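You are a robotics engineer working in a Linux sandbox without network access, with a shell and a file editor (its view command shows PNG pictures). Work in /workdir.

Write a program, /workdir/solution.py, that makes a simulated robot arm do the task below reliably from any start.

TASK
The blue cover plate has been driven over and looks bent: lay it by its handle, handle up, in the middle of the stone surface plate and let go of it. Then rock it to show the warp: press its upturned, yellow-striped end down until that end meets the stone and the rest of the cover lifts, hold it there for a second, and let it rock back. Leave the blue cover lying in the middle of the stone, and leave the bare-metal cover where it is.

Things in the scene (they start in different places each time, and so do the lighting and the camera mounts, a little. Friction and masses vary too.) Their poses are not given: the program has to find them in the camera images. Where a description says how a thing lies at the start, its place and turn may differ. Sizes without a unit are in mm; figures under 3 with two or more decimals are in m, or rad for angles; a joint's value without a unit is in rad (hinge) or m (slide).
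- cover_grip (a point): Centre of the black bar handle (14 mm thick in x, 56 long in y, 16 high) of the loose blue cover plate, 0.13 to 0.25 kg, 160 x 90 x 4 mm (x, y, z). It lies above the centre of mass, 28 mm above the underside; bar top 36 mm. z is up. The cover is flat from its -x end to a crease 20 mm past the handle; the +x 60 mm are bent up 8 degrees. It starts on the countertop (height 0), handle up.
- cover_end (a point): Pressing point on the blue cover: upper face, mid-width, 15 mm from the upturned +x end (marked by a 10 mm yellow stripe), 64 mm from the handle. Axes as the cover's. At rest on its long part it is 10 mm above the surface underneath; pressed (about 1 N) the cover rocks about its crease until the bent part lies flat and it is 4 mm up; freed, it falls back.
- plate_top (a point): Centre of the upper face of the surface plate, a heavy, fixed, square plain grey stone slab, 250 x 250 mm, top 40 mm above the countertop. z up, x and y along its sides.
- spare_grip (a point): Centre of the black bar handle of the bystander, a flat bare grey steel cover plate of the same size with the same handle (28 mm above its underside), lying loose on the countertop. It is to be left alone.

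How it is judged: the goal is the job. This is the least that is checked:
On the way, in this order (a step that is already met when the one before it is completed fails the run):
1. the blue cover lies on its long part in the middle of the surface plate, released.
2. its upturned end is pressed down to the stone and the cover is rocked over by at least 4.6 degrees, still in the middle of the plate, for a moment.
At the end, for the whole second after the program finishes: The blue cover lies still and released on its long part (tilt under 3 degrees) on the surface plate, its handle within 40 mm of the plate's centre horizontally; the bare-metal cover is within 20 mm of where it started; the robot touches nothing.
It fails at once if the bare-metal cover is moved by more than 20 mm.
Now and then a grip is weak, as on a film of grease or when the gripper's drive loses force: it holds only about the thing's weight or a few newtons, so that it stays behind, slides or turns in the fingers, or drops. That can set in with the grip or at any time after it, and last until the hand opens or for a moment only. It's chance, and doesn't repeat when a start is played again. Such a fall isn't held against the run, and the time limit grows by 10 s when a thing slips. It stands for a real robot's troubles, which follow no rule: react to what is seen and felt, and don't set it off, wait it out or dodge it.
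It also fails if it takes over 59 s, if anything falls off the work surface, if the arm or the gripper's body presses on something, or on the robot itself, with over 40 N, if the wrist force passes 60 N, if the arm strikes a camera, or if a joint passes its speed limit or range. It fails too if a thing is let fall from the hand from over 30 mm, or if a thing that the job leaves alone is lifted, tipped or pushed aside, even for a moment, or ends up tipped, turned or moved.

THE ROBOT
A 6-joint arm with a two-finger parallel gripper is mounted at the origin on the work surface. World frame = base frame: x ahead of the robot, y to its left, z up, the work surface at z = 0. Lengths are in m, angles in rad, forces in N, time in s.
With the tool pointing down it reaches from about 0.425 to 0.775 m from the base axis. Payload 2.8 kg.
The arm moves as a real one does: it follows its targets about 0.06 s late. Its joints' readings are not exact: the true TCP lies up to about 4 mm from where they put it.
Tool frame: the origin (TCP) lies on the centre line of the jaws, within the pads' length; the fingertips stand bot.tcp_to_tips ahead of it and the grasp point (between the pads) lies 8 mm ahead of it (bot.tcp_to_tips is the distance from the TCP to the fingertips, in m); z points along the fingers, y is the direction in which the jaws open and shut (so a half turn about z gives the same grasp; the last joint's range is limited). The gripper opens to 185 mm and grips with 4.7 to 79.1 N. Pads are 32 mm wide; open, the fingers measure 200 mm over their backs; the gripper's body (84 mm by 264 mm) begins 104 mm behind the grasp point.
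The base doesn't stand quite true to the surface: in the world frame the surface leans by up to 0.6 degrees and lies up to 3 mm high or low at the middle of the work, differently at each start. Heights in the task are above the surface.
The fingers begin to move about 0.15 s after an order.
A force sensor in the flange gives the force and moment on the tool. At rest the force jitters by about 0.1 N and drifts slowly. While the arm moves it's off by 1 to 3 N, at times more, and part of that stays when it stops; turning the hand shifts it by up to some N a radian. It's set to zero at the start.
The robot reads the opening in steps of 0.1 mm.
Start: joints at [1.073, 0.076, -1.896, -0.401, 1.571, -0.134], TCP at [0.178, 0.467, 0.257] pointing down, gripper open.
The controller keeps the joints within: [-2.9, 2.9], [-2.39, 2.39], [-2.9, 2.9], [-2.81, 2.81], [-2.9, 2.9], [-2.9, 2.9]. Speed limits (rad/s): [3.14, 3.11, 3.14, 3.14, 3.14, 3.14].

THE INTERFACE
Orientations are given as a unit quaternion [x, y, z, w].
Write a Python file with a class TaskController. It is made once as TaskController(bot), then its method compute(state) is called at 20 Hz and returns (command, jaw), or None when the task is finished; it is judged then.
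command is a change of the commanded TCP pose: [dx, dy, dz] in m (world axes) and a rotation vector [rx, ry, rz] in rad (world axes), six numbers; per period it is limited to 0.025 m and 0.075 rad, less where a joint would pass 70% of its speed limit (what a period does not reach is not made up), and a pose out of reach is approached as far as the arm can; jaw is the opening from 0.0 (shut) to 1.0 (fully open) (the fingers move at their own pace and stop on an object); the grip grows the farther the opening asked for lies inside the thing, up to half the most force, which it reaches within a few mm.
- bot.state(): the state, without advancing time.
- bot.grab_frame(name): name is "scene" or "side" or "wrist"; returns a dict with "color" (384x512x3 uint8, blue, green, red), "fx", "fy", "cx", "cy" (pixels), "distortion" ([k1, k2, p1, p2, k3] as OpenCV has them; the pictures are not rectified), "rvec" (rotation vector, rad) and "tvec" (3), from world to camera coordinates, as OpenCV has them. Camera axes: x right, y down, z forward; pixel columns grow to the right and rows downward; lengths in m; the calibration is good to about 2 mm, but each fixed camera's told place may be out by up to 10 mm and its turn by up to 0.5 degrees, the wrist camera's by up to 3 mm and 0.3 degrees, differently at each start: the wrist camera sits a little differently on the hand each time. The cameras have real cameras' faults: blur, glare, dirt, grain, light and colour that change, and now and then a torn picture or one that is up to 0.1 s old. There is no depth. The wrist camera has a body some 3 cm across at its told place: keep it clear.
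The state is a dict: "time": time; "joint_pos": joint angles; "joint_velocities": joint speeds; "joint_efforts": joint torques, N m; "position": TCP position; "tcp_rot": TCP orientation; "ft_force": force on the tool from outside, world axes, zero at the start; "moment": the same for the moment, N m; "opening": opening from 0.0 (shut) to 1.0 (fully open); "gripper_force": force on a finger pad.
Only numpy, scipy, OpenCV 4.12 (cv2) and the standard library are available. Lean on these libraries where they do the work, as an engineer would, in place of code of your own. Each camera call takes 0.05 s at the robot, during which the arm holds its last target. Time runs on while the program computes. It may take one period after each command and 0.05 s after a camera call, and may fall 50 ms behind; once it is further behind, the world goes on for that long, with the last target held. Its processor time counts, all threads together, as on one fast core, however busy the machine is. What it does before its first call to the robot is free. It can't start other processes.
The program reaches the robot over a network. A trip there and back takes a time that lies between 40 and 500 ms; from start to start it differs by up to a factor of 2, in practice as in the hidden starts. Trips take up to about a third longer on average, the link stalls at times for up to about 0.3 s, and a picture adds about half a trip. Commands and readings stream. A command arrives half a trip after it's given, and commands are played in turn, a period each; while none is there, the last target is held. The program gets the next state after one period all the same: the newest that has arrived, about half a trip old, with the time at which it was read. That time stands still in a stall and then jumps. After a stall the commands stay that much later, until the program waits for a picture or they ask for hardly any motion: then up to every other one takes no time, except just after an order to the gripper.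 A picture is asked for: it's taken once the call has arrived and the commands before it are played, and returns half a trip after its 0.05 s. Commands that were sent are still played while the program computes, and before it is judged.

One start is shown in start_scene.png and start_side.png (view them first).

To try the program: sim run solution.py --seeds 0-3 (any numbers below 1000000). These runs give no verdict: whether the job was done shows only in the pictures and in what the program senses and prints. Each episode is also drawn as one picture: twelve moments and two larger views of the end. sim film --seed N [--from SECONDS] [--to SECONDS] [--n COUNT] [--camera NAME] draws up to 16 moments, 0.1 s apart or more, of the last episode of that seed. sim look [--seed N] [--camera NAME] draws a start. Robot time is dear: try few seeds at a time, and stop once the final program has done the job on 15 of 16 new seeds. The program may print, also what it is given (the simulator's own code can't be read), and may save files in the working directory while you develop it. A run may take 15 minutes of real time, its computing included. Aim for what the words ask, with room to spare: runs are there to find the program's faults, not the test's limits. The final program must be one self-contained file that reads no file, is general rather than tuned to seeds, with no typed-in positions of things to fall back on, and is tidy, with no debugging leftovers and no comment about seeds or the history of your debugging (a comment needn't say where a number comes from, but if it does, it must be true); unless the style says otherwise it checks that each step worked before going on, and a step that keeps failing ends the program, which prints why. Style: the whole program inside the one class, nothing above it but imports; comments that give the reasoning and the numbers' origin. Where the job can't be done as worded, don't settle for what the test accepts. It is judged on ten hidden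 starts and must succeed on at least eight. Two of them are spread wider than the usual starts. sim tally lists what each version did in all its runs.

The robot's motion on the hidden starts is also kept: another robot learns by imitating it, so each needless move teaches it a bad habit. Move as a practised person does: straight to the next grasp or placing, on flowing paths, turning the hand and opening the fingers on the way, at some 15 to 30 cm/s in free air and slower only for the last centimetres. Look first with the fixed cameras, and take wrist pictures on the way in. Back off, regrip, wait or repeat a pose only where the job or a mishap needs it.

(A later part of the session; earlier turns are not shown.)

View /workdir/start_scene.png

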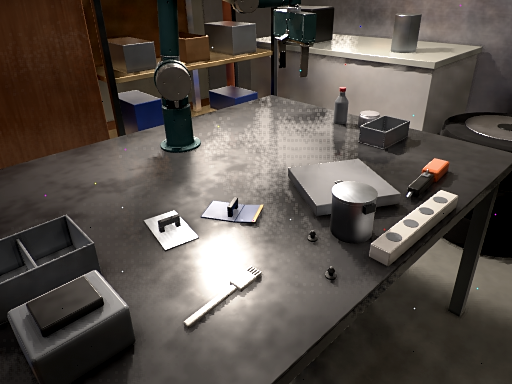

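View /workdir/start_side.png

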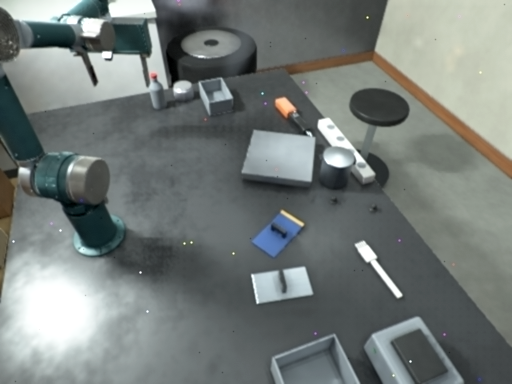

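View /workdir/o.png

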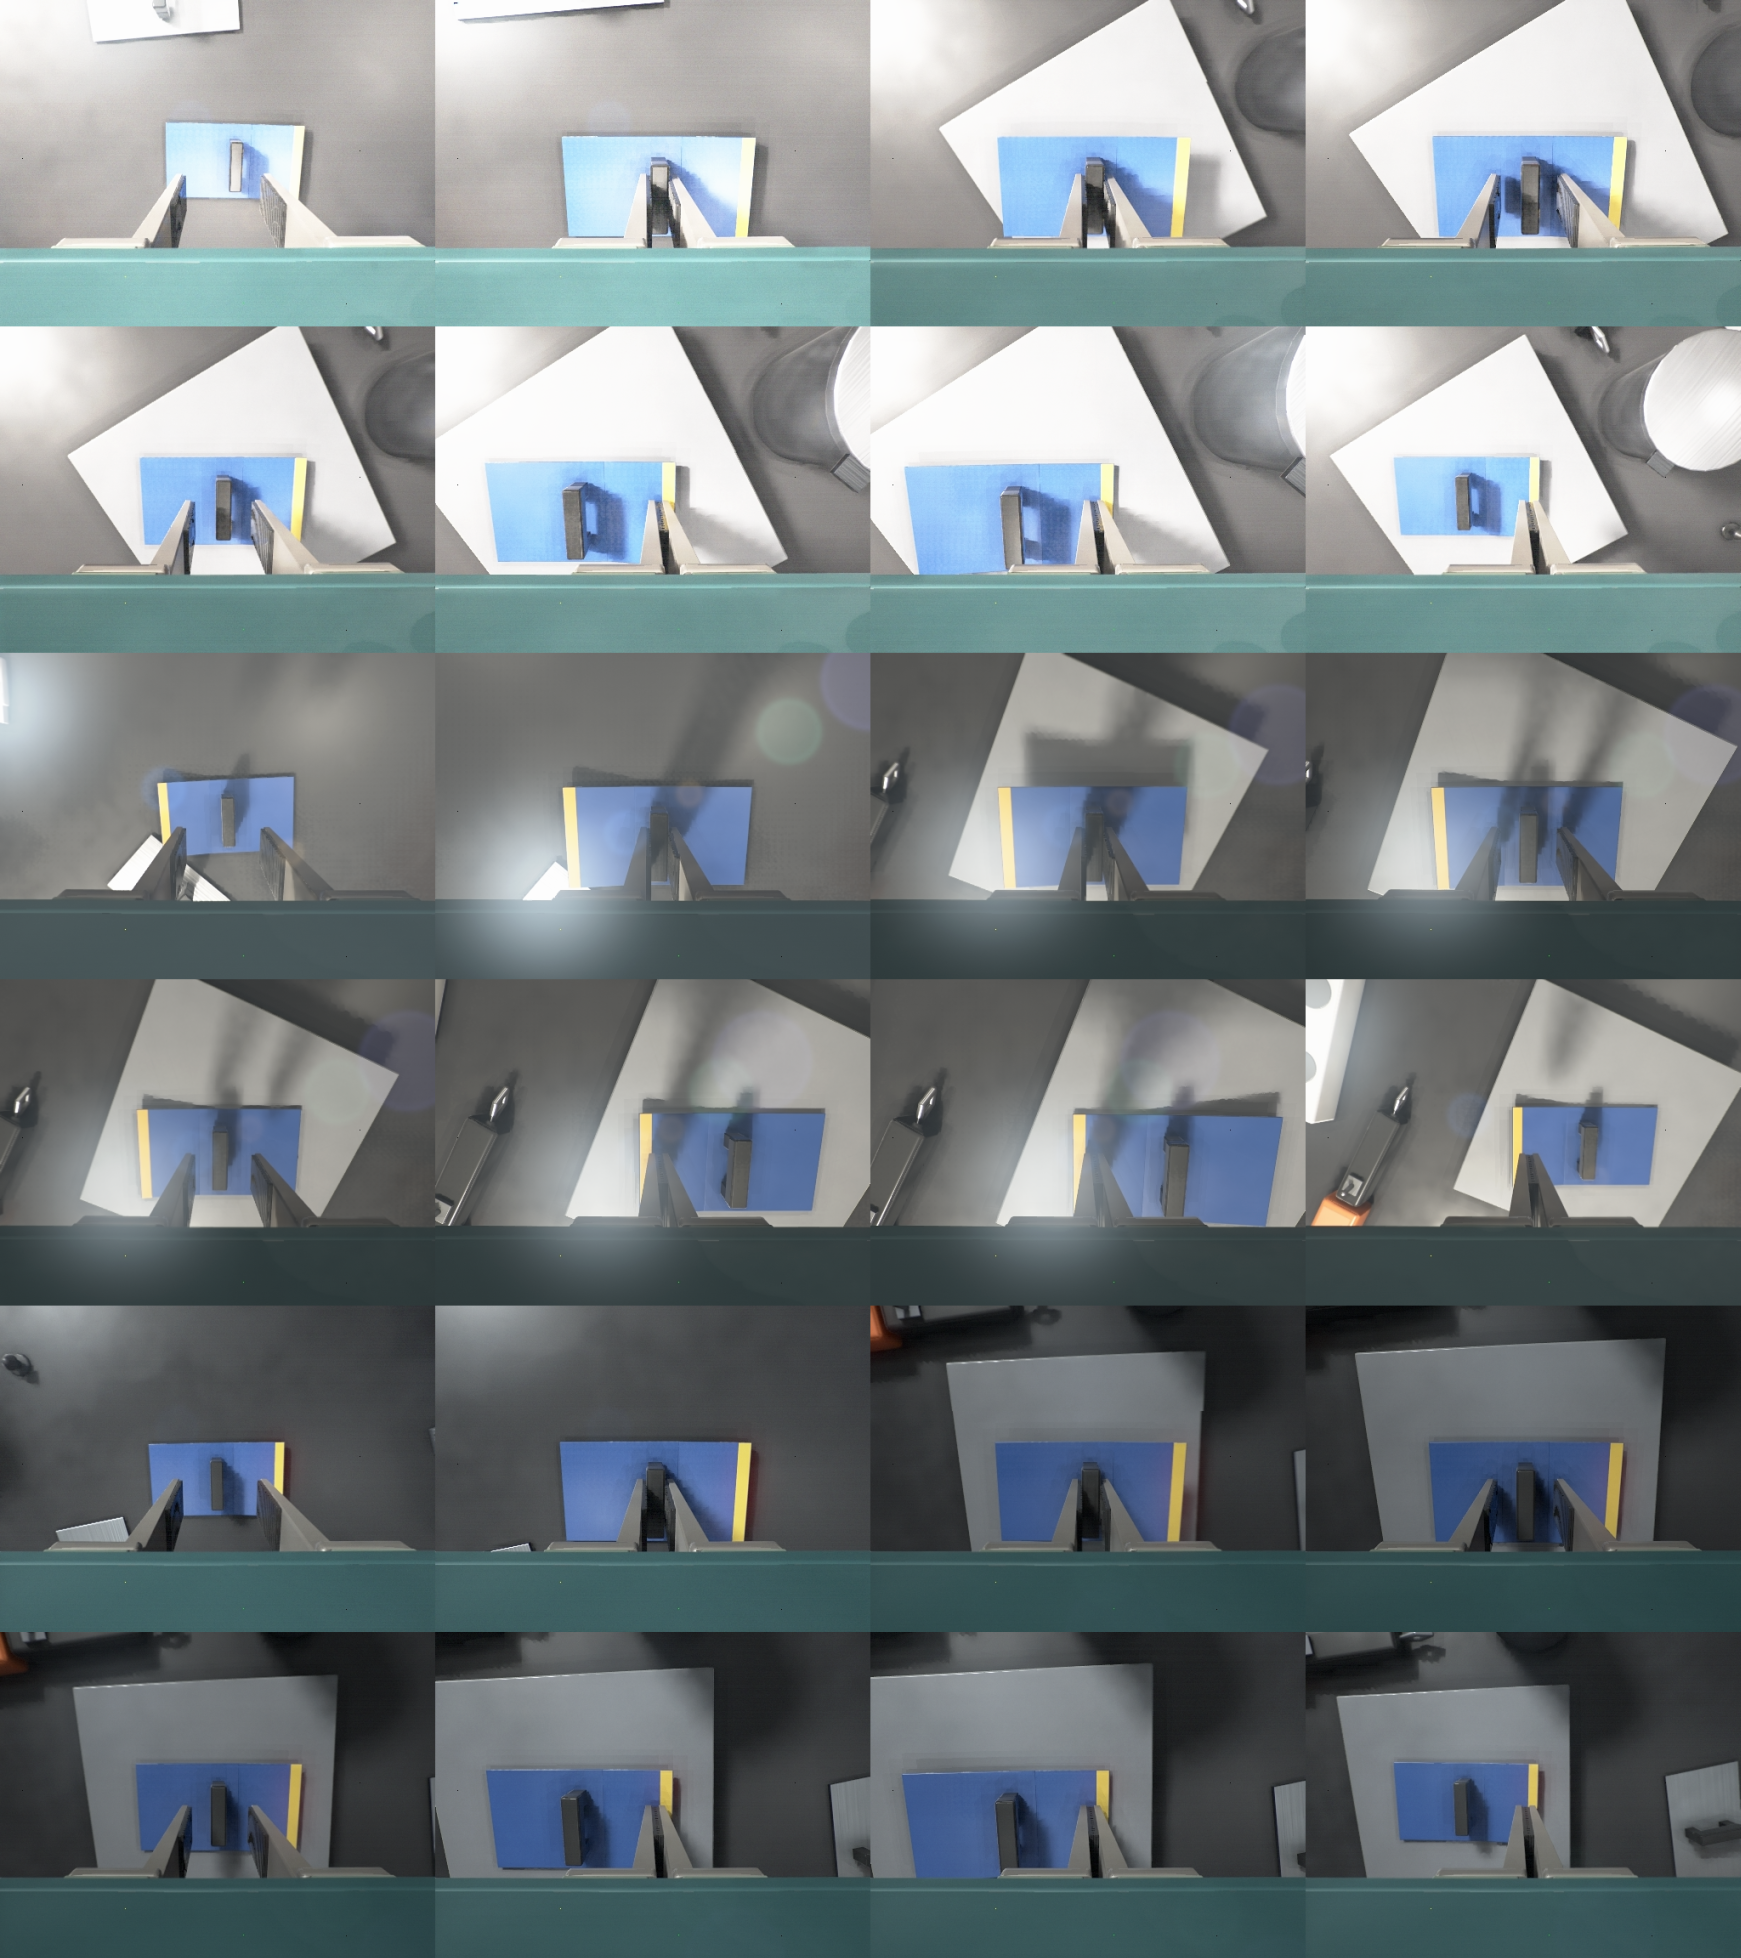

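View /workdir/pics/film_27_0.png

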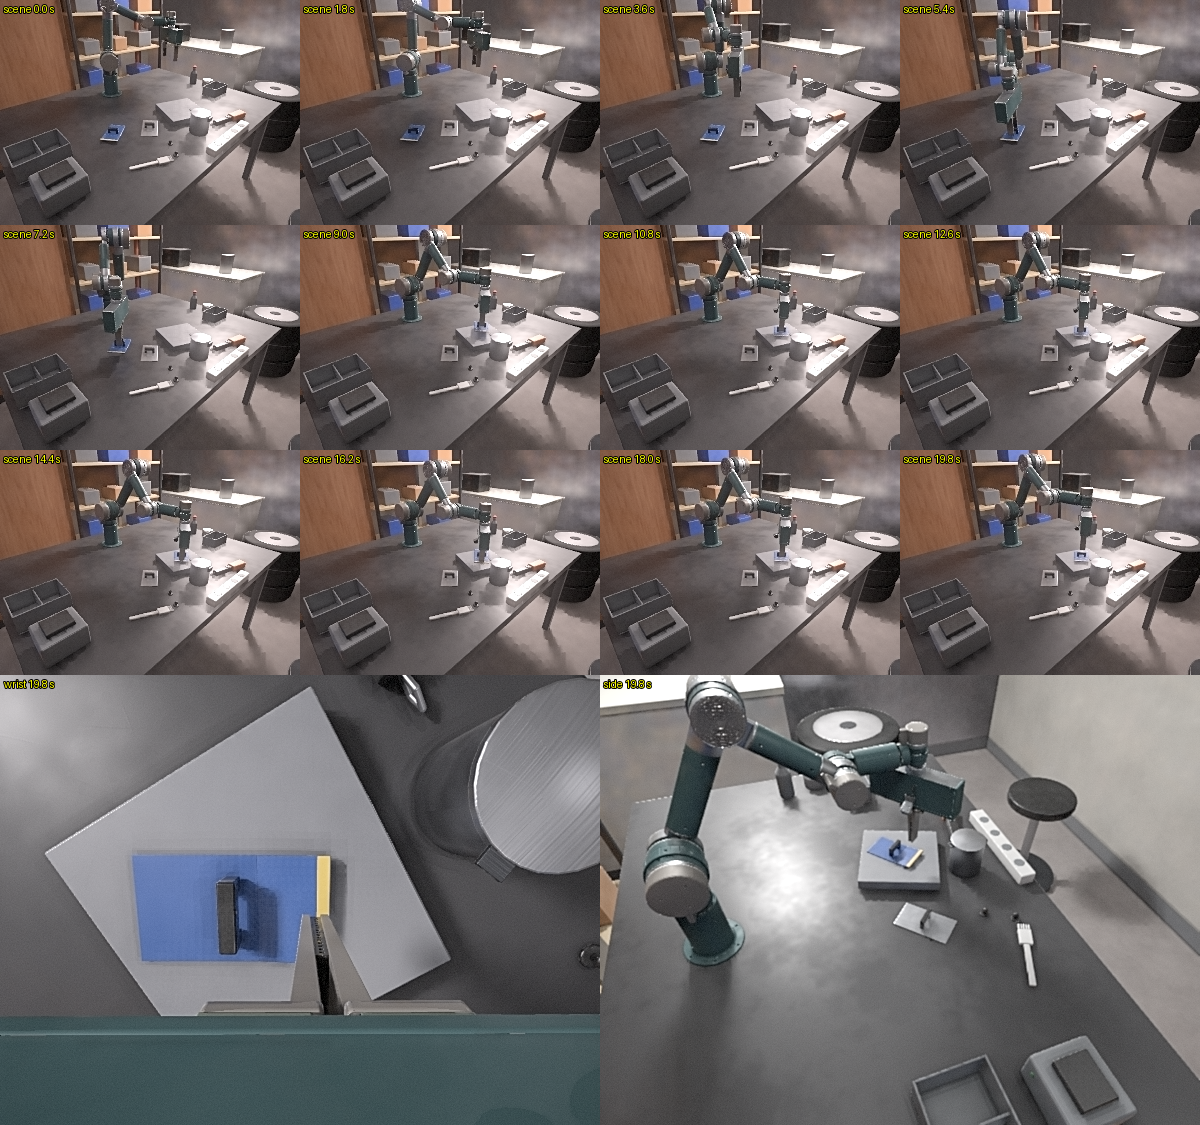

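```bash
cd /workdir; cat > solution.py <<'E'
from types import SimpleNamespace

import cv2
import numpy as np
from scipy.interpolate import BSpline
from scipy.ndimage import gaussian_filter1d, uniform_filter1d
from scipy.optimize import least_squares
from scipy.spatial.transform import Rotation


class TaskController:
    """Lays the bent blue cover in the middle of the stone and rocks it by its upturned end.

    The fixed cameras give rough places of cover and stone, the wrist camera refines them on
    the way in, and heights are found by touch. The job is written as one generator that yields
    a command per period. A cover pose is (pos, rot), with its origin on the underside below
    the handle and +x towards the yellow stripe.
    """

    class Failure(Exception):
        """The job cannot go on."""

    # From the task's description (m, rad, s).
    PERIOD = 0.05
    HALF_LENGTH, HALF_WIDTH, THICKNESS = 0.080, 0.045, 0.004
    CREASE, BEND, STRIPE = 0.020, np.radians(8), 0.010
    BAR_TOP, BAR_THICKNESS = 0.036, 0.014
    PRESS_POINT = np.array([0.064, 0.0, 0.010])
    STONE_HALF, STONE_TOP = 0.125, 0.040
    FULL_OPENING = 0.185
    REACH = (0.44, 0.76)        # the stated 0.425 to 0.775, less 15 mm at either end

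    # Fingertips 15 mm above the cover's underside: the pads span the whole bar (20 to 36 mm)
    # and stay 11 mm off the sheet.
    GRIP_TIPS = 0.015
    APPROACH_GAP, RELEASE_GAP = 0.055, 0.040    # 20 and 13 mm free on either side of the bar
    LOOK_HEIGHT = 0.085         # above the grasp; the wrist camera sees the whole cover from there
    CARRY_HEIGHT = 0.085        # of the underside: twice the stone or the other cover's handle
    PLACE_HEIGHT = 0.030        # above the stone, where the lowering begins
    MIDDLE = 0.020              # half of the 40 mm allowed
    FLAT = np.radians(4)        # half the rocking angle: tells lying from rocked or propped up

    SPEED, ACCELERATION = 0.28, 0.7
    TURN_RATE = 1.3             # rad/s; a command may ask for 1.5
    # A contact stiffens by about 8 N/mm and is known some 0.2 s late (both measured), so
    # arriving at 10 mm/s gives about 16 N.
    TOUCH_SPEED = 0.010
    TOUCH_FORCE = 4.0           # above the cover's weight (2.5 N) and the rocking force (1 N)
    UP = np.array([0.0, 0.0, 1.0])
    TRIES = 4

    def __init__(self, bot):
        self.cell = 0.006
        self.templates = self.cover_templates()
        self.outline = self.cover_outline()
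        self.bot = bot
        self.state = None
        self.pos = self.rot = None      # the commanded TCP pose: the sum of all commands
        self.gap = self.FULL_OPENING    # the commanded opening
        self.stone = self.stone_yaw = None
        self.job = self.run()

    def compute(self, state):
        self.state = state
        try:
            return next(self.job, None)
        except self.Failure as reason:
            print(f"Stopped at {state['time']:.1f} s: {reason}")
            return None

    # ------------------------------------------------------------------ the job

    def run(self):
        self.pos = np.array(self.state["position"], float)
        self.rot = Rotation.from_quat(self.state["tcp_rot"])
        rough = self.survey()
        for _ in range(self.TRIES + 1):
            cover = yield from self.approach(rough)
            if cover is not None and not self.in_middle(cover):
                cover = yield from self.transfer(cover)
            if cover is not None and self.in_middle(cover):
                if (yield from self.rock(cover)):
                    print("Done: the cover was rocked and lies in the middle of the stone.")
                    return
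            rough = yield from self.recover()
        raise self.Failure("the cover could not be laid and rocked in repeated tries")

    def survey(self):
        """Finds the stone and the rough cover pose with the fixed cameras."""
        centre = np.array([0.55, 0.0])      # a 1.2 m square about it holds the reach ahead
        for _ in range(self.TRIES):
            views = [self.look("scene"), self.look("side")]
            cover = self.search_cover(views, centre, 1.2, [0.0])
            stone, yaw, score = self.search_stone(
                views, centre, 1.2, 0.005, np.radians(np.arange(0, 90, 3)))
            if cover is not None and score > 0.5:    # one wholly seen outline scores about 0.8
                self.stone, self.stone_yaw = stone, yaw
                return cover
        raise self.Failure("the fixed cameras do not show both the blue cover and the stone")

    def approach(self, rough):
        """Swings over the cover, turning the hand and setting the fingers on the way."""
        rot = self.hand_for(rough.rot, self.easy_yaw(rough.pos))
        hover = self.within_reach(self.grip_position(rough) + self.LOOK_HEIGHT * self.UP)
        self.gap = self.APPROACH_GAP
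        above = hover.copy()
        above[2] = max(hover[2], (hover[2] + self.pos[2]) / 2)
        yield from self.glide(self.around_base([], [above, hover]), rot)
        for _ in range(self.TRIES):
            view = self.look("wrist")
            found = self.search_cover([view], rough.pos[:2], 0.34, [rough.pos[2]])
            cover = self.fit_cover(view, found or rough)
            if cover is not None:
                return self.settled(cover)
        print("The wrist camera does not show the cover where it was expected.")
        return None

    def transfer(self, cover):
        """Takes the cover to the stone; returns its pose there, or None after a mishap."""
        if not (yield from self.grasp(cover)):
            return None
        held = self.compose(self.inverse(self.pose(self.pos, self.rot)), cover)
        held.pos[1] = 0.0       # closing has centred the bar between the pads
        if not (yield from self.carry(held)):
            print("The cover slipped out of the fingers while it was carried.")
            return None
        return (yield from self.lay(held))

    def grasp(self, cover):
        if self.tilt(cover) > np.radians(40):
            raise self.Failure("the cover lies too steeply to be taken by its handle")
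        grip = self.grip_position(cover)
        rot = self.hand_for(cover.rot, self.yaw(self.rot))
        axis = cover.rot.apply(self.UP)
        before = self.state["ft_force"][2]
        if not (yield from self.glide(
                [grip + 0.06 * axis, grip + 0.02 * axis, grip], rot, speed=0.16, end_speed=0.05,
                stop=lambda: self.state["ft_force"][2] - before > 10)):
            print("The fingers met something on the way down to the handle.")
            return False
        for _ in range(self.TRIES):
            self.gap = 0.0
            # A sound grip reads about 40 N, half of the gripper's most.
            firm = yield from self.wait(1.2, until=lambda: self.state["gripper_force"] > 20)
            self.resync()
            if abs(self.opening() - self.BAR_THICKNESS) > 0.006:
                print(f"The fingers closed to {self.opening() * 1000:.0f} mm: not on the bar.")
                return False
            if firm:
                return True
            print("The grip feels weak: gripping again.")
            yield from self.let_go()
        raise self.Failure("the gripper does not grip firmly")

    def carry(self, held):
        """Lifts straight up first, since the stone or the other cover may lie close by."""
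        start = self.compose(self.pose(self.pos, self.rot), held)
        over = self.pose([*self.stone, self.STONE_TOP + self.PLACE_HEIGHT],
                         Rotation.from_euler("z", self.laying_yaw(self.yaw(start.rot))))
        goal = self.compose(over, self.inverse(held))
        rise = max(self.CARRY_HEIGHT - start.pos[2], 0.05)
        top = self.pos + rise * self.UP
        path = self.around_base([self.pos + 0.1 * rise * self.UP, top],
                                [np.array([*goal.pos[:2], top[2]]), goal.pos])
        return (yield from self.glide(path, goal.rot, stop=self.hand_empty, turn_from=0.04))

    def lay(self, held):
        """Lowers the cover until the stone bears it, lets go, and looks at how it lies."""
        view = self.look("wrist")
        hand = self.pose(view.hand_pos, view.hand_rot)
        seen = self.fit_cover(view, self.compose(hand, held))
        if seen is not None:
            # A weak grip may have let it slide or turn; smaller turns are the fit's scatter.
            seen = self.compose(self.inverse(hand), seen)
            turned = (seen.rot * held.rot.inv()).magnitude() > self.FLAT
            held = self.pose(seen.pos, seen.rot if turned else held.rot)
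        self.refine_stone(view, self.compose(hand, held))

        yaw = self.yaw(self.rot * held.rot)
        cover = self.pose([*self.stone, self.STONE_TOP], Rotation.from_euler("z", yaw))
        goal = self.compose(cover, self.inverse(held))
        # The stone's height is known to about 6 mm. The lowering is kept slow, since fingers
        # that have lost the cover would come down shut on its handle.
        near = goal.pos + 0.007 * self.UP
        baseline = self.state["ft_force"][2]
        touched = yield from self.glide(
            [near + 0.008 * self.UP, near], goal.rot, speed=0.06, end_speed=self.TOUCH_SPEED,
            flow_on=True,
            stop=lambda: self.hand_empty() or self.state["ft_force"][2] - baseline > 8)
        if touched:
            touched = yield from self.touch_down(goal.pos[2] - 0.020, stop=self.hand_empty)
        else:
            touched = not self.hand_empty()
        if not touched:
            print("The cover left the fingers before the stone was felt.")
            return None
        felt = self.compose(self.pose(self.state["position"], self.rot), held)
        yield from self.let_go()
        self.resync()
        return self.see_cover(felt) or felt

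    def rock(self, cover):
        """Presses the striped end down with the shut fingertips; True if all went well."""
        for _ in range(2):
            rocked = yield from self.press(cover)
            # The first 10 mm slowly, so that the cover is let down and does not slap the stone.
            yield from self.glide([self.pos + 0.010 * self.UP], speed=0.025, end_speed=0.025,
                                  flow_on=True)
            yield from self.glide([self.pos + 0.060 * self.UP], speed=0.16, start_speed=0.025)
            cover = self.see_cover(cover)
            if cover is None or not self.in_middle(cover):
                print("The cover is not seen lying in the middle after the press.")
                return False
            if rocked:
                return True
            print("The press did not rock the cover over.")
        raise self.Failure("pressing the striped end does not rock the cover")

    def press(self, cover):
        tips = self.bot.tcp_to_tips
        lying = self.pose(cover.pos, Rotation.from_euler("z", self.yaw(cover.rot)))
        end = lying.pos + lying.rot.apply(self.PRESS_POINT) + tips * self.UP
        clear = cover.pos[2] + self.BAR_TOP + tips      # TCP height with the tips at the bar's top
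        path = [np.array([*end[:2], clear + 0.018]), end + 0.012 * self.UP, end + 0.002 * self.UP]
        if self.pos[2] < clear + 0.018:
            path = [self.pos + 0.008 * self.UP, np.array([*self.pos[:2], clear + 0.018]), *path]
        yield from self.glide(path, self.hand_for(lying.rot, self.yaw(self.rot)), speed=0.16,
                              end_speed=self.TOUCH_SPEED, flow_on=True, shut_above=clear)
        baseline = self.state["ft_force"][2]
        if not (yield from self.touch_down(end[2] - 0.020)):
            return False

        # Hold for a good second, easing off what the late stop has added beyond 8 N.
        for _ in range(round(1.1 / self.PERIOD)):
            excess = max(self.state["ft_force"][2] - baseline - 8.0, 0.0)
            yield self.step(self.pos + min(excess * 1e-5, 1e-4) * self.UP)
        crease = np.array([self.CREASE, 0.0, 0.0])
        tipped = Rotation.from_euler("y", self.BEND)
        seen = self.see_cover(self.compose(lying, self.pose(crease - tipped.apply(crease), tipped)))
        if seen is not None:
            return self.tilt(seen) > self.FLAT
        # Without a picture, the depth tells: 6 mm below the free end, and 4 mm more is the stone.
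        return -0.010 < self.state["position"][2] - end[2] < -0.003

    def recover(self):
        """Frees the hand, rises clear of everything and finds the cover with all cameras."""
        self.gap = self.APPROACH_GAP
        if self.state["gripper_force"] > 2 and not self.hand_empty():
            yield from self.let_go()
        clear = self.STONE_TOP + self.LOOK_HEIGHT + self.GRIP_TIPS + self.bot.tcp_to_tips
        upright = self.hand_for(Rotation.from_euler("z", self.yaw(self.rot) + np.pi / 2),
                                self.yaw(self.rot))
        yield from self.glide([self.pos + max(clear - self.pos[2], 0.01) * self.UP], upright)
        for span in (0.7, 0.7, 1.2):
            views = [self.look(name) for name in ("scene", "side", "wrist")]
            # On the countertop, propped up on something, or on the stone.
            cover = self.search_cover(views, self.pos[:2], span,
                                      [0.0, self.STONE_TOP / 2, self.STONE_TOP])
            if cover is not None:
                return cover
        raise self.Failure("the blue cover is not to be seen handle up in any camera")

    # ------------------------------------------------------------------ poses

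    @staticmethod
    def pose(pos, rot):
        return SimpleNamespace(pos=np.array(pos, float), rot=rot)

    def compose(self, a, b):
        return self.pose(a.pos + a.rot.apply(b.pos), a.rot * b.rot)

    def inverse(self, a):
        return self.pose(-a.rot.inv().apply(a.pos), a.rot.inv())

    @staticmethod
    def yaw(rot):
        x_axis = rot.apply([1.0, 0.0, 0.0])
        return np.arctan2(x_axis[1], x_axis[0])

    def tilt(self, cover):
        return np.arccos(np.clip(cover.rot.apply(self.UP)[2], -1, 1))

    def in_middle(self, cover):
        return (np.linalg.norm(cover.pos[:2] - self.stone) < self.MIDDLE
                and abs(cover.pos[2] - self.STONE_TOP) < 0.015 and self.tilt(cover) < self.FLAT)

    def settled(self, cover):
        """Takes a cover that is nearly level as level: what is left is the fit's scatter."""
        if self.tilt(cover) > self.FLAT:
            return cover
        level = self.pose(cover.pos, Rotation.from_euler("z", self.yaw(cover.rot)))
        # Depth is the picture's weakest measure, so a known support within 15 mm has a say too.
        for support in (0.0, self.STONE_TOP):
            if abs(cover.pos[2] - support) < 0.015:
                level.pos[2] = (cover.pos[2] + support) / 2
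        return level

    def grip_position(self, cover):
        return cover.pos + cover.rot.apply((self.GRIP_TIPS + self.bot.tcp_to_tips) * self.UP)

    def hand_for(self, cover_rot, near_yaw):
        """Of the two ways to set the jaws across the bar, the one nearer to a hand yaw."""
        options = [cover_rot * Rotation.from_euler("xz", [np.pi, side * np.pi / 2])
                   for side in (1, -1)]
        return max(options, key=lambda rot: np.cos(self.yaw(rot) - near_yaw))

    def easy_yaw(self, target):
        """The present hand yaw, kept within 0.6 rad of pointing outwards at the target.

        The last joint is near zero when the tool's x points away from the base, so a quarter
        turn either way from this yaw leaves it well inside its 2.9 rad.
        """
        outwards = np.arctan2(target[1], target[0])
        turn = (self.yaw(self.rot) - outwards + np.pi) % (2 * np.pi) - np.pi
        return outwards + np.clip(turn, -0.6, 0.6)

    def laying_yaw(self, yaw):
        """The cover's yaw on the stone: as it is, unless its end would be out of reach."""
        def overreach(turn):
            end = self.stone + self.PRESS_POINT[0] * np.array([np.cos(yaw + turn),
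                                                               np.sin(yaw + turn)])
            radius = np.linalg.norm(end)
            return max(self.REACH[0] - radius, radius - self.REACH[1], 0.0), abs(turn)
        return yaw + min(np.radians(np.arange(-90, 91, 10)), key=overreach)

    def within_reach(self, point):
        radius = np.linalg.norm(point[:2])
        return np.array([*point[:2] * np.clip(radius, *self.REACH) / radius, point[2]])

    # ------------------------------------------------------------------ motion

    def opening(self):
        return self.state["opening"] * self.FULL_OPENING

    def hand_empty(self):
        return self.opening() < self.BAR_THICKNESS - 0.005

    def step(self, pos, rot=None):
        """The command that moves the commanded pose to pos and rot."""
        rot = self.rot if rot is None else rot
        command = np.concatenate([pos - self.pos, (rot * self.rot.inv()).as_rotvec()])
        self.pos, self.rot = np.array(pos, float), rot
        return command, self.gap / self.FULL_OPENING

    def resync(self):
        """At a standstill: adopts the arm's place if the controller has cut commands short."""
        if np.linalg.norm(self.state["position"] - self.pos) > 0.005:
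            self.pos = np.array(self.state["position"], float)

    def wait(self, seconds, until):
        for _ in range(round(seconds / self.PERIOD)):
            yield self.step(self.pos)
            if until():
                return True
        return False

    def let_go(self):
        self.gap = self.RELEASE_GAP
        if not (yield from self.wait(2.0, lambda: self.opening() > self.BAR_THICKNESS + 0.008)):
            raise self.Failure("the fingers do not open")

    def curve(self, points):
        """Samples the quadratic B-spline from the commanded place along the control points."""
        control = np.array([self.pos, *points])
        degree = min(2, len(control) - 1)
        knots = np.pad(np.linspace(0, 1, len(control) - degree + 1), degree, "edge")
        return BSpline(knots, control, degree)(np.linspace(0, 1, 150))

    def around_base(self, head, tail):
        """Joins two runs of control points, bowed outwards if the line passes too near the base."""
        path = [*head, *tail]
        ends = np.array([head[-1] if head else self.pos, tail[0]])
        nearest = min(self.REACH[0], *np.linalg.norm(ends[:, :2], axis=1)) - 0.005
        middle = ends.mean(axis=0)
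        outwards = np.array([*middle[:2], 0.0]) / np.linalg.norm(middle[:2])
        for bow in np.arange(0.02, 0.4, 0.02):
            if np.linalg.norm(self.curve(path)[:, :2], axis=1).min() >= nearest:
                break
            path = [*head, middle + bow * outwards, *tail]
        return path

    def glide(self, points, rot=None, speed=SPEED, start_speed=0.0, end_speed=None,
              flow_on=False, stop=None, turn_from=0.0, shut_above=np.inf):
        """Follows a smooth path while turning the hand to rot; False if stop() cut it short.

        The last 10 mm are done at end_speed at most; with flow_on the path ends at that speed
        and not at rest. The turn begins turn_from along the path, and the fingers shut once
        the TCP is higher than shut_above.
        """
        path = self.curve(points)
        legs = np.diff(path, axis=0)
        lengths = np.maximum(np.linalg.norm(legs, axis=1), 1e-9)
        along = np.concatenate([[0.0], np.cumsum(lengths)])
        bend = np.linalg.norm(np.diff(legs / lengths[:, None], axis=0), axis=1) / lengths[1:]
        limit = np.minimum(speed, np.sqrt(self.ACCELERATION / np.pad(bend + 1e-6, 1, "edge")))
        if end_speed is not None:
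            left = along[-1] - along
            limit = np.minimum(limit, end_speed + 6.0 * np.maximum(left - 0.010 * (not flow_on), 0))
        limit[0] = start_speed
        limit[-1] *= flow_on
        # The fastest profile from which every limit can be met at the allowed acceleration.
        pace = np.sqrt(np.min(
            limit ** 2 + 2 * self.ACCELERATION * np.abs(along[:, None] - along), axis=1))
        times = np.concatenate([[0.0], np.cumsum(2 * lengths / (pace[1:] + pace[:-1]))])

        first = self.rot
        turn = np.zeros(3) if rot is None else (rot * first.inv()).as_rotvec()
        begin = min(np.interp(turn_from, along, times) / times[-1], 0.5)
        # The smoothstep that paces the turn peaks at 1.5 times its mean rate.
        duration = max(times[-1], 1.5 * np.linalg.norm(turn) / self.TURN_RATE / (1 - begin))
        phases = np.linspace(0, 1, int(np.ceil(duration / self.PERIOD)) + 1)[1:]
        travel = np.interp(phases * times[-1], times, along)
        if not flow_on:
            # Averaging over three periods softens the stop, so that a picture can follow at once.
            phases, travel = np.append(phases, 1.0), np.append(travel, along[-1])
            travel = uniform_filter1d(np.insert(travel, 0, 0.0), 3, mode="nearest")[1:]
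        for phase, distance in zip(phases, travel):
            if stop is not None and stop():
                return False
            if self.pos[2] > shut_above:
                self.gap = 0.0
            share = np.clip((phase - begin) / (1 - begin), 0, 1)
            yield self.step(np.array([np.interp(distance, along, axis) for axis in path.T]),
                            Rotation.from_rotvec(turn * share ** 2 * (3 - 2 * share)) * first)
        return True

    def touch_down(self, floor, stop=lambda: False):
        """Creeps down until the force rises; False if nothing is met above the floor."""
        history = [self.state["ft_force"][2]]
        for _ in range(round(6.0 / self.PERIOD)):
            force = self.state["ft_force"][2]
            # The sensor's zero wanders, so the rise is measured from the descent's own level.
            if force - np.median(history) > self.TOUCH_FORCE:
                return True
            if stop() or self.pos[2] < floor:
                break
            history.append(force)
            # Staying within 4.5 mm of the last reading bounds the force if the link stalls.
            room = 0.0045 - (self.state["position"][2] - self.pos[2])
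            yield self.step(self.pos - np.clip(room, 0, self.TOUCH_SPEED * self.PERIOD) * self.UP)
        return False

    # ------------------------------------------------------------------ pictures

    def look(self, camera):
        """A picture in Lab colours with its calibration and a mask of what is not the hand."""
        frame = self.bot.grab_frame(camera)
        self.state = self.bot.state()
        # The median takes out hot pixels and most of the grain.
        lab = cv2.cvtColor(cv2.medianBlur(frame["color"], 3), cv2.COLOR_BGR2Lab)
        view = SimpleNamespace(
            lab=lab.astype(np.float32), clear=np.ones(lab.shape[:2], np.uint8),
            world=self.pose(np.ravel(frame["tvec"]), Rotation.from_rotvec(np.ravel(frame["rvec"]))),
            matrix=np.array([[frame["fx"], 0, frame["cx"]], [0, frame["fy"], frame["cy"]],
                             [0, 0, 1]]),
            distortion=np.asarray(frame["distortion"], float),
            hand_pos=np.array(self.state["position"]),
            hand_rot=Rotation.from_quat(self.state["tcp_rot"]))
        if camera == "wrist":
            view.clear[275:] = 0    # the wrist pictures show the gripper's body from here down
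            # Each finger with some margin: 32 mm wide, 7.5 mm thick at the tip, thicker above.
            inner, tips = self.opening() / 2 - 0.003, self.bot.tcp_to_tips
            for side in (1, -1):
                finger = [[x, side * (inner + y), z] for x in (-0.020, 0.020)
                          for z, thick in ((tips + 0.003, 0.014), (-0.096, 0.024))
                          for y in (0.0, thick)]
                self.mask_out(view, self.pose(view.hand_pos, view.hand_rot), finger)
        return view

    def project(self, view, body, points):
        local = self.compose(view.world, body)
        pixels, _ = cv2.projectPoints(np.array(points, float), local.rot.as_rotvec(), local.pos,
                                      view.matrix, view.distortion)
        return pixels.reshape(-1, 2)

    def mask_out(self, view, body, points):
        hull = cv2.convexHull(self.project(view, body, points).round().astype(np.int32))
        cv2.fillConvexPoly(view.clear, hull, 0)

    def top_view(self, view, centre, height, cell, size):
        """The picture and its mask resampled on a level grid: columns along x, rows along y."""
        corner = [*(centre - cell * (size - 1) / 2), height]
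        axes = view.world.rot.as_matrix()
        to_ray = np.column_stack([axes[:, :2] * cell, axes @ corner + view.world.pos])
        maps = cv2.initUndistortRectifyMap(view.matrix, view.distortion, np.linalg.inv(to_ray),
                                           np.eye(3), (size, size), cv2.CV_32FC1)
        return (cv2.remap(view.lab, *maps, cv2.INTER_LINEAR, borderMode=cv2.BORDER_REPLICATE),
                cv2.remap(view.clear, *maps, cv2.INTER_NEAREST))

    @staticmethod
    def best_agreed(scores, cell):
        """Best (yaw index, offset from the grid's centre, score) in score[camera][yaw, y, x].

        A fixed camera's 10 mm and 0.5 degrees come to some 20 mm on the table, so each camera
        may have its peak that far off. The score is the sum over cameras, and each one's weight
        in the position goes with its score, so that a camera blinded by glare has little say.
        """
        slack = round(0.020 / cell)
        kernel = np.ones((2 * slack + 1,) * 2, np.uint8)
        total = sum(np.stack([cv2.dilate(layer, kernel) for layer in score]) + 0.1 * score
                    for score in scores)
        index, row, col = np.unravel_index(total.argmax(), total.shape)
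        top, left = max(row - slack, 0), max(col - slack, 0)
        peaks = [cv2.minMaxLoc(score[index, top:row + slack + 1, left:col + slack + 1])
                 for score in scores]
        heights = np.array([max(peak[1], 1e-3) for peak in peaks])
        spot = np.average([peak[3] for peak in peaks], axis=0, weights=heights ** 2) + (left, top)
        return index, (spot - (total.shape[1] - 1) / 2) * cell, heights.sum()

    def cover_templates(self):
        """Zero-sum filters for the blue-yellow channel: blue sheet, yellow end, plain surround."""
        grid_x, grid_y = np.meshgrid(*[np.arange(-19, 20) * self.cell] * 2)
        templates = []
        for yaw in np.radians(np.arange(0, 360, 10)):
            x = grid_x * np.cos(yaw) + grid_y * np.sin(yaw)
            y = np.abs(grid_y * np.cos(yaw) - grid_x * np.sin(yaw))
            sheet = (np.abs(x) < self.HALF_LENGTH + 0.002) & (y < self.HALF_WIDTH)
            stripe = sheet & (x > self.HALF_LENGTH - self.STRIPE - 0.002)
            blue = sheet & ~stripe
            ring = (np.abs(x) < self.HALF_LENGTH + 0.018) & (y < self.HALF_WIDTH + 0.018) & ~sheet
            weights = 0.75 * ring / ring.sum() + 0.25 * stripe / stripe.sum() - blue / blue.sum()
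            templates.append((yaw, weights.astype(np.float32)))
        return templates

    def search_cover(self, views, centre, span, heights):
        """The rough pose of a level cover in a square about centre, or None."""
        size = int(span / self.cell) | 1
        best, best_score = None, 0.25       # a clear view of the cover scores about 0.8
        for height in heights:
            scores = []
            for view in views:
                lab, clear = self.top_view(view, centre, height + self.THICKNESS, self.cell, size)
                if clear.any():
                    # Measured from the median, which follows the colour of the light.
                    yellow = np.tanh((lab[..., 2] - np.median(lab[..., 2][clear > 0])) / 25) * clear
                    scores.append(np.stack([
                        cv2.matchTemplate(np.pad(yellow, len(weights) // 2), weights, cv2.TM_CCORR)
                        for _, weights in self.templates]))
            index, offset, score = self.best_agreed(scores, self.cell)
            if score > best_score:
                best_score = score
                best = self.pose([*(centre + offset), height],
                                 Rotation.from_euler("z", self.templates[index][0]))
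        return best

    def search_stone(self, views, centre, span, cell, yaws):
        """(centre, yaw, score) of the best 250 mm square that is lighter than its surround."""
        size, half = int(span / cell) | 1, round(self.STONE_HALF / cell)
        inner = slice(half, -half)
        scores = []
        for view in views:
            lab, clear = self.top_view(view, centre, self.STONE_TOP, cell, size)
            light = cv2.GaussianBlur(lab[..., 0], (0, 0), 1.0)
            slope = np.dstack([cv2.Sobel(light, -1, *order, scale=1 / 8)
                               for order in ((1, 0), (0, 1))])
            slope *= cv2.erode(clear, np.ones((5, 5), np.uint8))[..., None]
            # Saturating the slope makes an edge's length count, not its contrast.
            slope /= np.linalg.norm(slope, axis=2, keepdims=True) + 4
            layers = []
            for yaw in yaws:
                turn = cv2.getRotationMatrix2D(((size - 1) / 2,) * 2, np.degrees(yaw), 1)
                turned = cv2.transform(cv2.warpAffine(slope, turn, (size, size)), turn[:, :2])
                across_x = cv2.blur(turned[..., 0], (1, 2 * half - 1))
                across_y = cv2.blur(turned[..., 1], (2 * half - 1, 1))
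                sides = (across_x[inner, :-2 * half] - across_x[inner, 2 * half:]
                         + across_y[:-2 * half, inner] - across_y[2 * half:, inner]) / 4
                layers.append(cv2.warpAffine(np.pad(sides, half), turn, (size, size),
                                             flags=cv2.INTER_LINEAR | cv2.WARP_INVERSE_MAP))
            scores.append(np.stack(layers))
        index, offset, score = self.best_agreed(scores, cell)
        return centre + offset, yaws[index], score

    def refine_stone(self, view, cover):
        """Corrects the stone's place from a wrist picture, if enough of its rim shows."""
        self.mask_out(view, cover, self.outline.points * (1.06, 1.1, 1.0))
        stone, yaw, score = self.search_stone(
            [view], self.stone, 2 * (self.STONE_HALF + 0.035), 0.0025,
            self.stone_yaw + np.radians(np.arange(-4.5, 5, 1.5)))
        if score > 0.25:        # the hand hides about half of the rim
            self.stone, self.stone_yaw = stone, yaw

    def cover_outline(self):
        """Points on the edges of the cover's upper face, each with a neighbour on the yellower
        side: outside the blue sheet, or inside the stripe."""
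        def face(x, y):
            past = max(x - self.CREASE, 0.0)
            angle = self.BEND if past else 0.0
            return [min(x, self.CREASE) + past * np.cos(angle) - self.THICKNESS * np.sin(angle), y,
                    past * np.sin(angle) + self.THICKNESS * np.cos(angle)]

        length, width = self.HALF_LENGTH, self.HALF_WIDTH
        edges = [(x, side * width, 0, side) for side in (1, -1)
                 for x in np.linspace(0.004 - length, length - self.STRIPE - 0.004, 30)]
        edges += [(x, y, way, 0) for x, way in ((-length, -1), (length - self.STRIPE, 1),
                                                (length, -1))
                  for y in np.linspace(0.004 - width, width - 0.004, 18)]
        return SimpleNamespace(
            points=np.array([face(x, y) for x, y, _, _ in edges]),
            beside=np.array([face(x + dx * 1e-4, y + dy * 1e-4) for x, y, dx, dy in edges]))

    def find_edges(self, view, cover, reach):
        """Looks across the outline for the step towards yellow, up to reach pixels either way.

        Returns the outline points that are in view, their edge pixels, the edges' normals and
        the steps' heights.
        """
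        pixels = self.project(view, cover, self.outline.points)
        normals = self.project(view, cover, self.outline.beside) - pixels
        normals /= np.linalg.norm(normals, axis=1, keepdims=True)
        offsets = np.arange(-reach - 2, reach + 2.1, 0.25)
        lines = (pixels[:, None] + offsets[:, None] * normals[:, None]).astype(np.float32)
        clear = cv2.remap(view.clear, lines, None, cv2.INTER_NEAREST)
        profile = cv2.remap(view.lab, lines, None, cv2.INTER_LINEAR)
        slope = 4 * gaussian_filter1d(profile, 4, axis=1, order=1, mode="nearest")
        # Lightness helps where glare has washed the colour out, but counts little and is capped,
        # or shadows would count as edges.
        steps = slope[..., 2] + 0.15 * np.minimum(np.abs(slope[..., 0]), 10)
        steps *= cv2.erode(clear, np.ones((1, 17), np.uint8)) * (np.abs(offsets) <= reach)
        seen = clear[:, np.abs(offsets) <= 2].all(axis=1)
        found = pixels + offsets[steps.argmax(axis=1), None] * normals
        return self.outline.points[seen], found[seen], normals[seen], steps.max(axis=1)[seen]

    def fit_cover(self, view, guess):
        """The cover's full pose from its edges in a wrist picture, or None if they don't fit."""
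        cover = guess
        for reach in (16, 10, 5, 3):
            points, found, normals, steps = self.find_edges(view, cover, reach)
            if len(points) < 40:
                return None
            weights = np.clip(steps / 3, 0, 1)
            start = self.compose(view.world, cover)

            def moved(change):
                return self.pose(start.pos + change[3:],
                                 start.rot * Rotation.from_rotvec(change[:3]))

            def misfit(change):
                local = moved(change)
                pixels, _ = cv2.projectPoints(points, local.rot.as_rotvec(), local.pos,
                                              view.matrix, view.distortion)
                return np.sum((pixels.reshape(-1, 2) - found) * normals, axis=1)

            # A slight pull to the last pose holds whatever the visible edges leave free.
            pull = np.array([3.0, 3.0, 3.0, 20.0, 20.0, 20.0])
            change = least_squares(lambda c: np.append(weights * misfit(c), pull * c), np.zeros(6),
                                   loss="cauchy", f_scale=reach / 6, x_scale=1 / pull,
                                   ftol=1e-2, max_nfev=10).x
            cover = self.compose(self.inverse(view.world), moved(change))
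        cover.support = np.mean((np.abs(misfit(change)) < 1.2) & (steps > 1))
        return cover if cover.support > 0.65 else None

    def see_cover(self, guess):
        """Fits the cover near a known pose, with a second picture if the first one is spoilt."""
        return (self.fit_cover(self.look("wrist"), guess)
                or self.fit_cover(self.look("wrist"), guess))
E
cat > off.py <<'E'
import pickle,glob,cv2,time,numpy as np
from scipy.spatial.transform import Rotation as R
from solution import TaskController as T
cv2.setNumThreads(1)
np.set_printoptions(precision=1,suppress=True,linewidth=200)
class B:
    tcp_to_tips=.019
    def grab_frame(s,n): return s.f
    def state(s): return s.st
b=B();c=T(b)
def look(n,f,st): b.f=f;b.st=st;return c.look(n)
if __name__=='__main__':
  rows=[]
  for f in sorted(glob.glob('logs/p*.pkl')):
    log,pics=pickle.load(open(f,'rb'));w=[]
    vs=[look(*p[1:]) for p in pics[:2]]
    t=time.time();c.search_cover(vs,np.array([.55,0]),1.2,[0.]);t1=time.time()
    c.stone,c.stone_yaw,sc=c.search_stone(vs,np.array([.55,0]),1.2,.005,np.radians(np.arange(0,90,3)));print(t1-t,time.time()-t1,c.stone*1e3)
    for p,z in zip(pics[2:],[0,0,.075,.04,.04,.04,.04,.04]):
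        v=look(*p[1:]);t=time.time()
        g=c.search_cover([v],v.hand_pos[:2],.34,[z]);t1=time.time()
        r=c.fit_cover(v,g);t2=time.time()
        im=p[2]['color'].copy()
        if r is None: print(p[0],None)
        else:
            for q in c.project(v,r,c.outline.points): cv2.circle(im,tuple(q.round().astype(int)),1,(0,0,255))
            s=c.search_stone([v],c.stone,.32,.0025,c.stone_yaw+np.radians(np.arange(-4.5,5,1.5)))
            print(p[0],r.pos*1e3,r.rot.as_euler('xyz',degrees=True),'%.2f %.3f %.3f'%(r.support,t1-t,t2-t1),s[0]*1e3,'%.2f'%s[2],v.hand_pos*1e3)
        im[v.clear==0]//=2;w.append(im)
    rows+= [np.hstack(w[:4]),np.hstack(w[4:8])]
  cv2.imwrite('o.png',np.vstack(rows[:2]))
E
python3 off.py
```

View /workdir/o.png

```text
0.06695032119750977 0.10414695739746094 [574.2 147.2]
go [ 477.9 -308.4    6.3] [ -3.3   2.4 -51.5] 0.81 0.005 0.022 [551.7 169.7] 0.00 [ 462.8 -297.5  122.2]
close [ 478.8 -308.3    2.8] [  0.1  -1.2 -49.8] 1.00 0.004 0.016 [591.7 104.7] 0.00 [ 479.  -308.3   35.8]
carry [572.  147.5  78.6] [ -0.4  -1.6 -49.7] 1.00 0.004 0.015 [584.2 134.7] 0.47 [573.5 148.1 110. ]
open [574.9 147.1  43.8] [ -0.   -1.1 -49.9] 1.00 0.004 0.017 [586.7 134.7] 0.43 [574.7 147.6  75.9]
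hop [574.3 147.   44.4] [ -1.   -2.5 -49.7] 1.00 0.004 0.015 [586.7 134.7] 0.47 [573.7 147.5 115.1]
press [575.2 147.2  49.9] [ -0.9  -4.1 -49.3] 1.00 0.004 0.015 [586.7 134.7] 0.32 [615.5  97.9  76.7]
hold [568.6 154.3  45.9] [  0.1  -5.8 130. ] 0.78 0.004 0.017 [586.7 134.7] 0.29 [615.9  98.7  66.1]
up [574.6 146.7  45.8] [ -0.5  -1.4 -50.1] 1.00 0.004 0.013 [584.2 134.7] 0.49 [615.9  98.6 146.3]
0.04569292068481445 0.0835425853729248 [610.6 195. ]
go [ 468.4 -240.6   -2.5] [ 1.4 -0.4 22.6] 1.00 0.004 0.016 [450.6  35. ] 0.00 [ 478.  -236.6  120.9]
close [ 469.1 -241.    -1.7] [ 0.3 -1.1 19.7] 1.00 0.004 0.015 [643.1 165. ] 0.01 [ 470.2 -239.5   35.8]
carry [608.6 191.8  74. ] [ 0.3  0.4 19.7] 1.00 0.004 0.017 [603.1 177.5] 0.50 [610.  193.5 110. ]
open [611.3 194.5  40.1] [ 0.2  0.7 19.8] 1.00 0.004 0.018 [603.1 180. ] 0.41 [611.1 195.5  75.9]
hop [610.9 194.2  40.2] [ 0.2 -0.  19.8] 1.00 0.005 0.018 [603.1 177.5] 0.50 [610.3 195.3 115.4]
press [610.9 194.6  40.9] [ 0.2 -0.1 19.7] 1.00 0.004 0.014 [603.1 180. ] 0.26 [671.2 217.3  78.1]
hold [570.7 184.1  20.5] [ -13.6   -3.8 -160.7] 0.67 0.005 0.019 [603.1 180. ] 0.22 [671.3 217.4  64.3]
up [610.6 194.4  39.8] [ 0.   0.3 19.6] 1.00 0.005 0.016 [603.1 177.5] 0.56 [671.4 217.4 144.4]
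0.04094243049621582 0.07640767097473145 [623.9 158.9]
go [ 556.6 -290.4    0.4] [  -2.5   -1.  -108.8] 1.00 0.004 0.014 [463.9  -1.1] 0.00 [ 565.8 -296.6  122. ]
close [ 558.1 -289.1    0.2] [  -0.7   -0.4 -110. ] 1.00 0.004 0.016 [648.9 126.4] 0.00 [ 558.  -291.4   35.6]
carry [623.4 161.4  77.5] [  -0.9   -0.4 -109.8] 1.00 0.004 0.015 [623.9 171.4] 0.46 [624.4 159.1 110.9]
open [623.9 161.7  38.5] [  -0.6   -0.4 -109.8] 1.00 0.004 0.015 [623.9 168.9] 0.45 [623.8 159.4  70.4]
hop [623.9 161.9  38.6] [  -0.5   -1.7 -109.8] 1.00 0.005 0.015 [623.9 168.9] 0.48 [623.5 159.4 110.3]
press [623.3 162.2  37.4] [  -0.7   -0.1 -109.9] 1.00 0.004 0.014 [621.4 168.9] 0.31 [602.9  99.   73.9]
hold [623.9 161.9  40.2] [  -0.8    8.3 -109.6] 1.00 0.004 0.016 [623.9 171.4] 0.30 [603.   99.   61.6]
up [623.4 161.9  37.3] [  -0.1   -0.2 -110.8] 0.99 0.004 0.013 [623.9 168.9] 0.49 [602.6  99.2 141.3]
```

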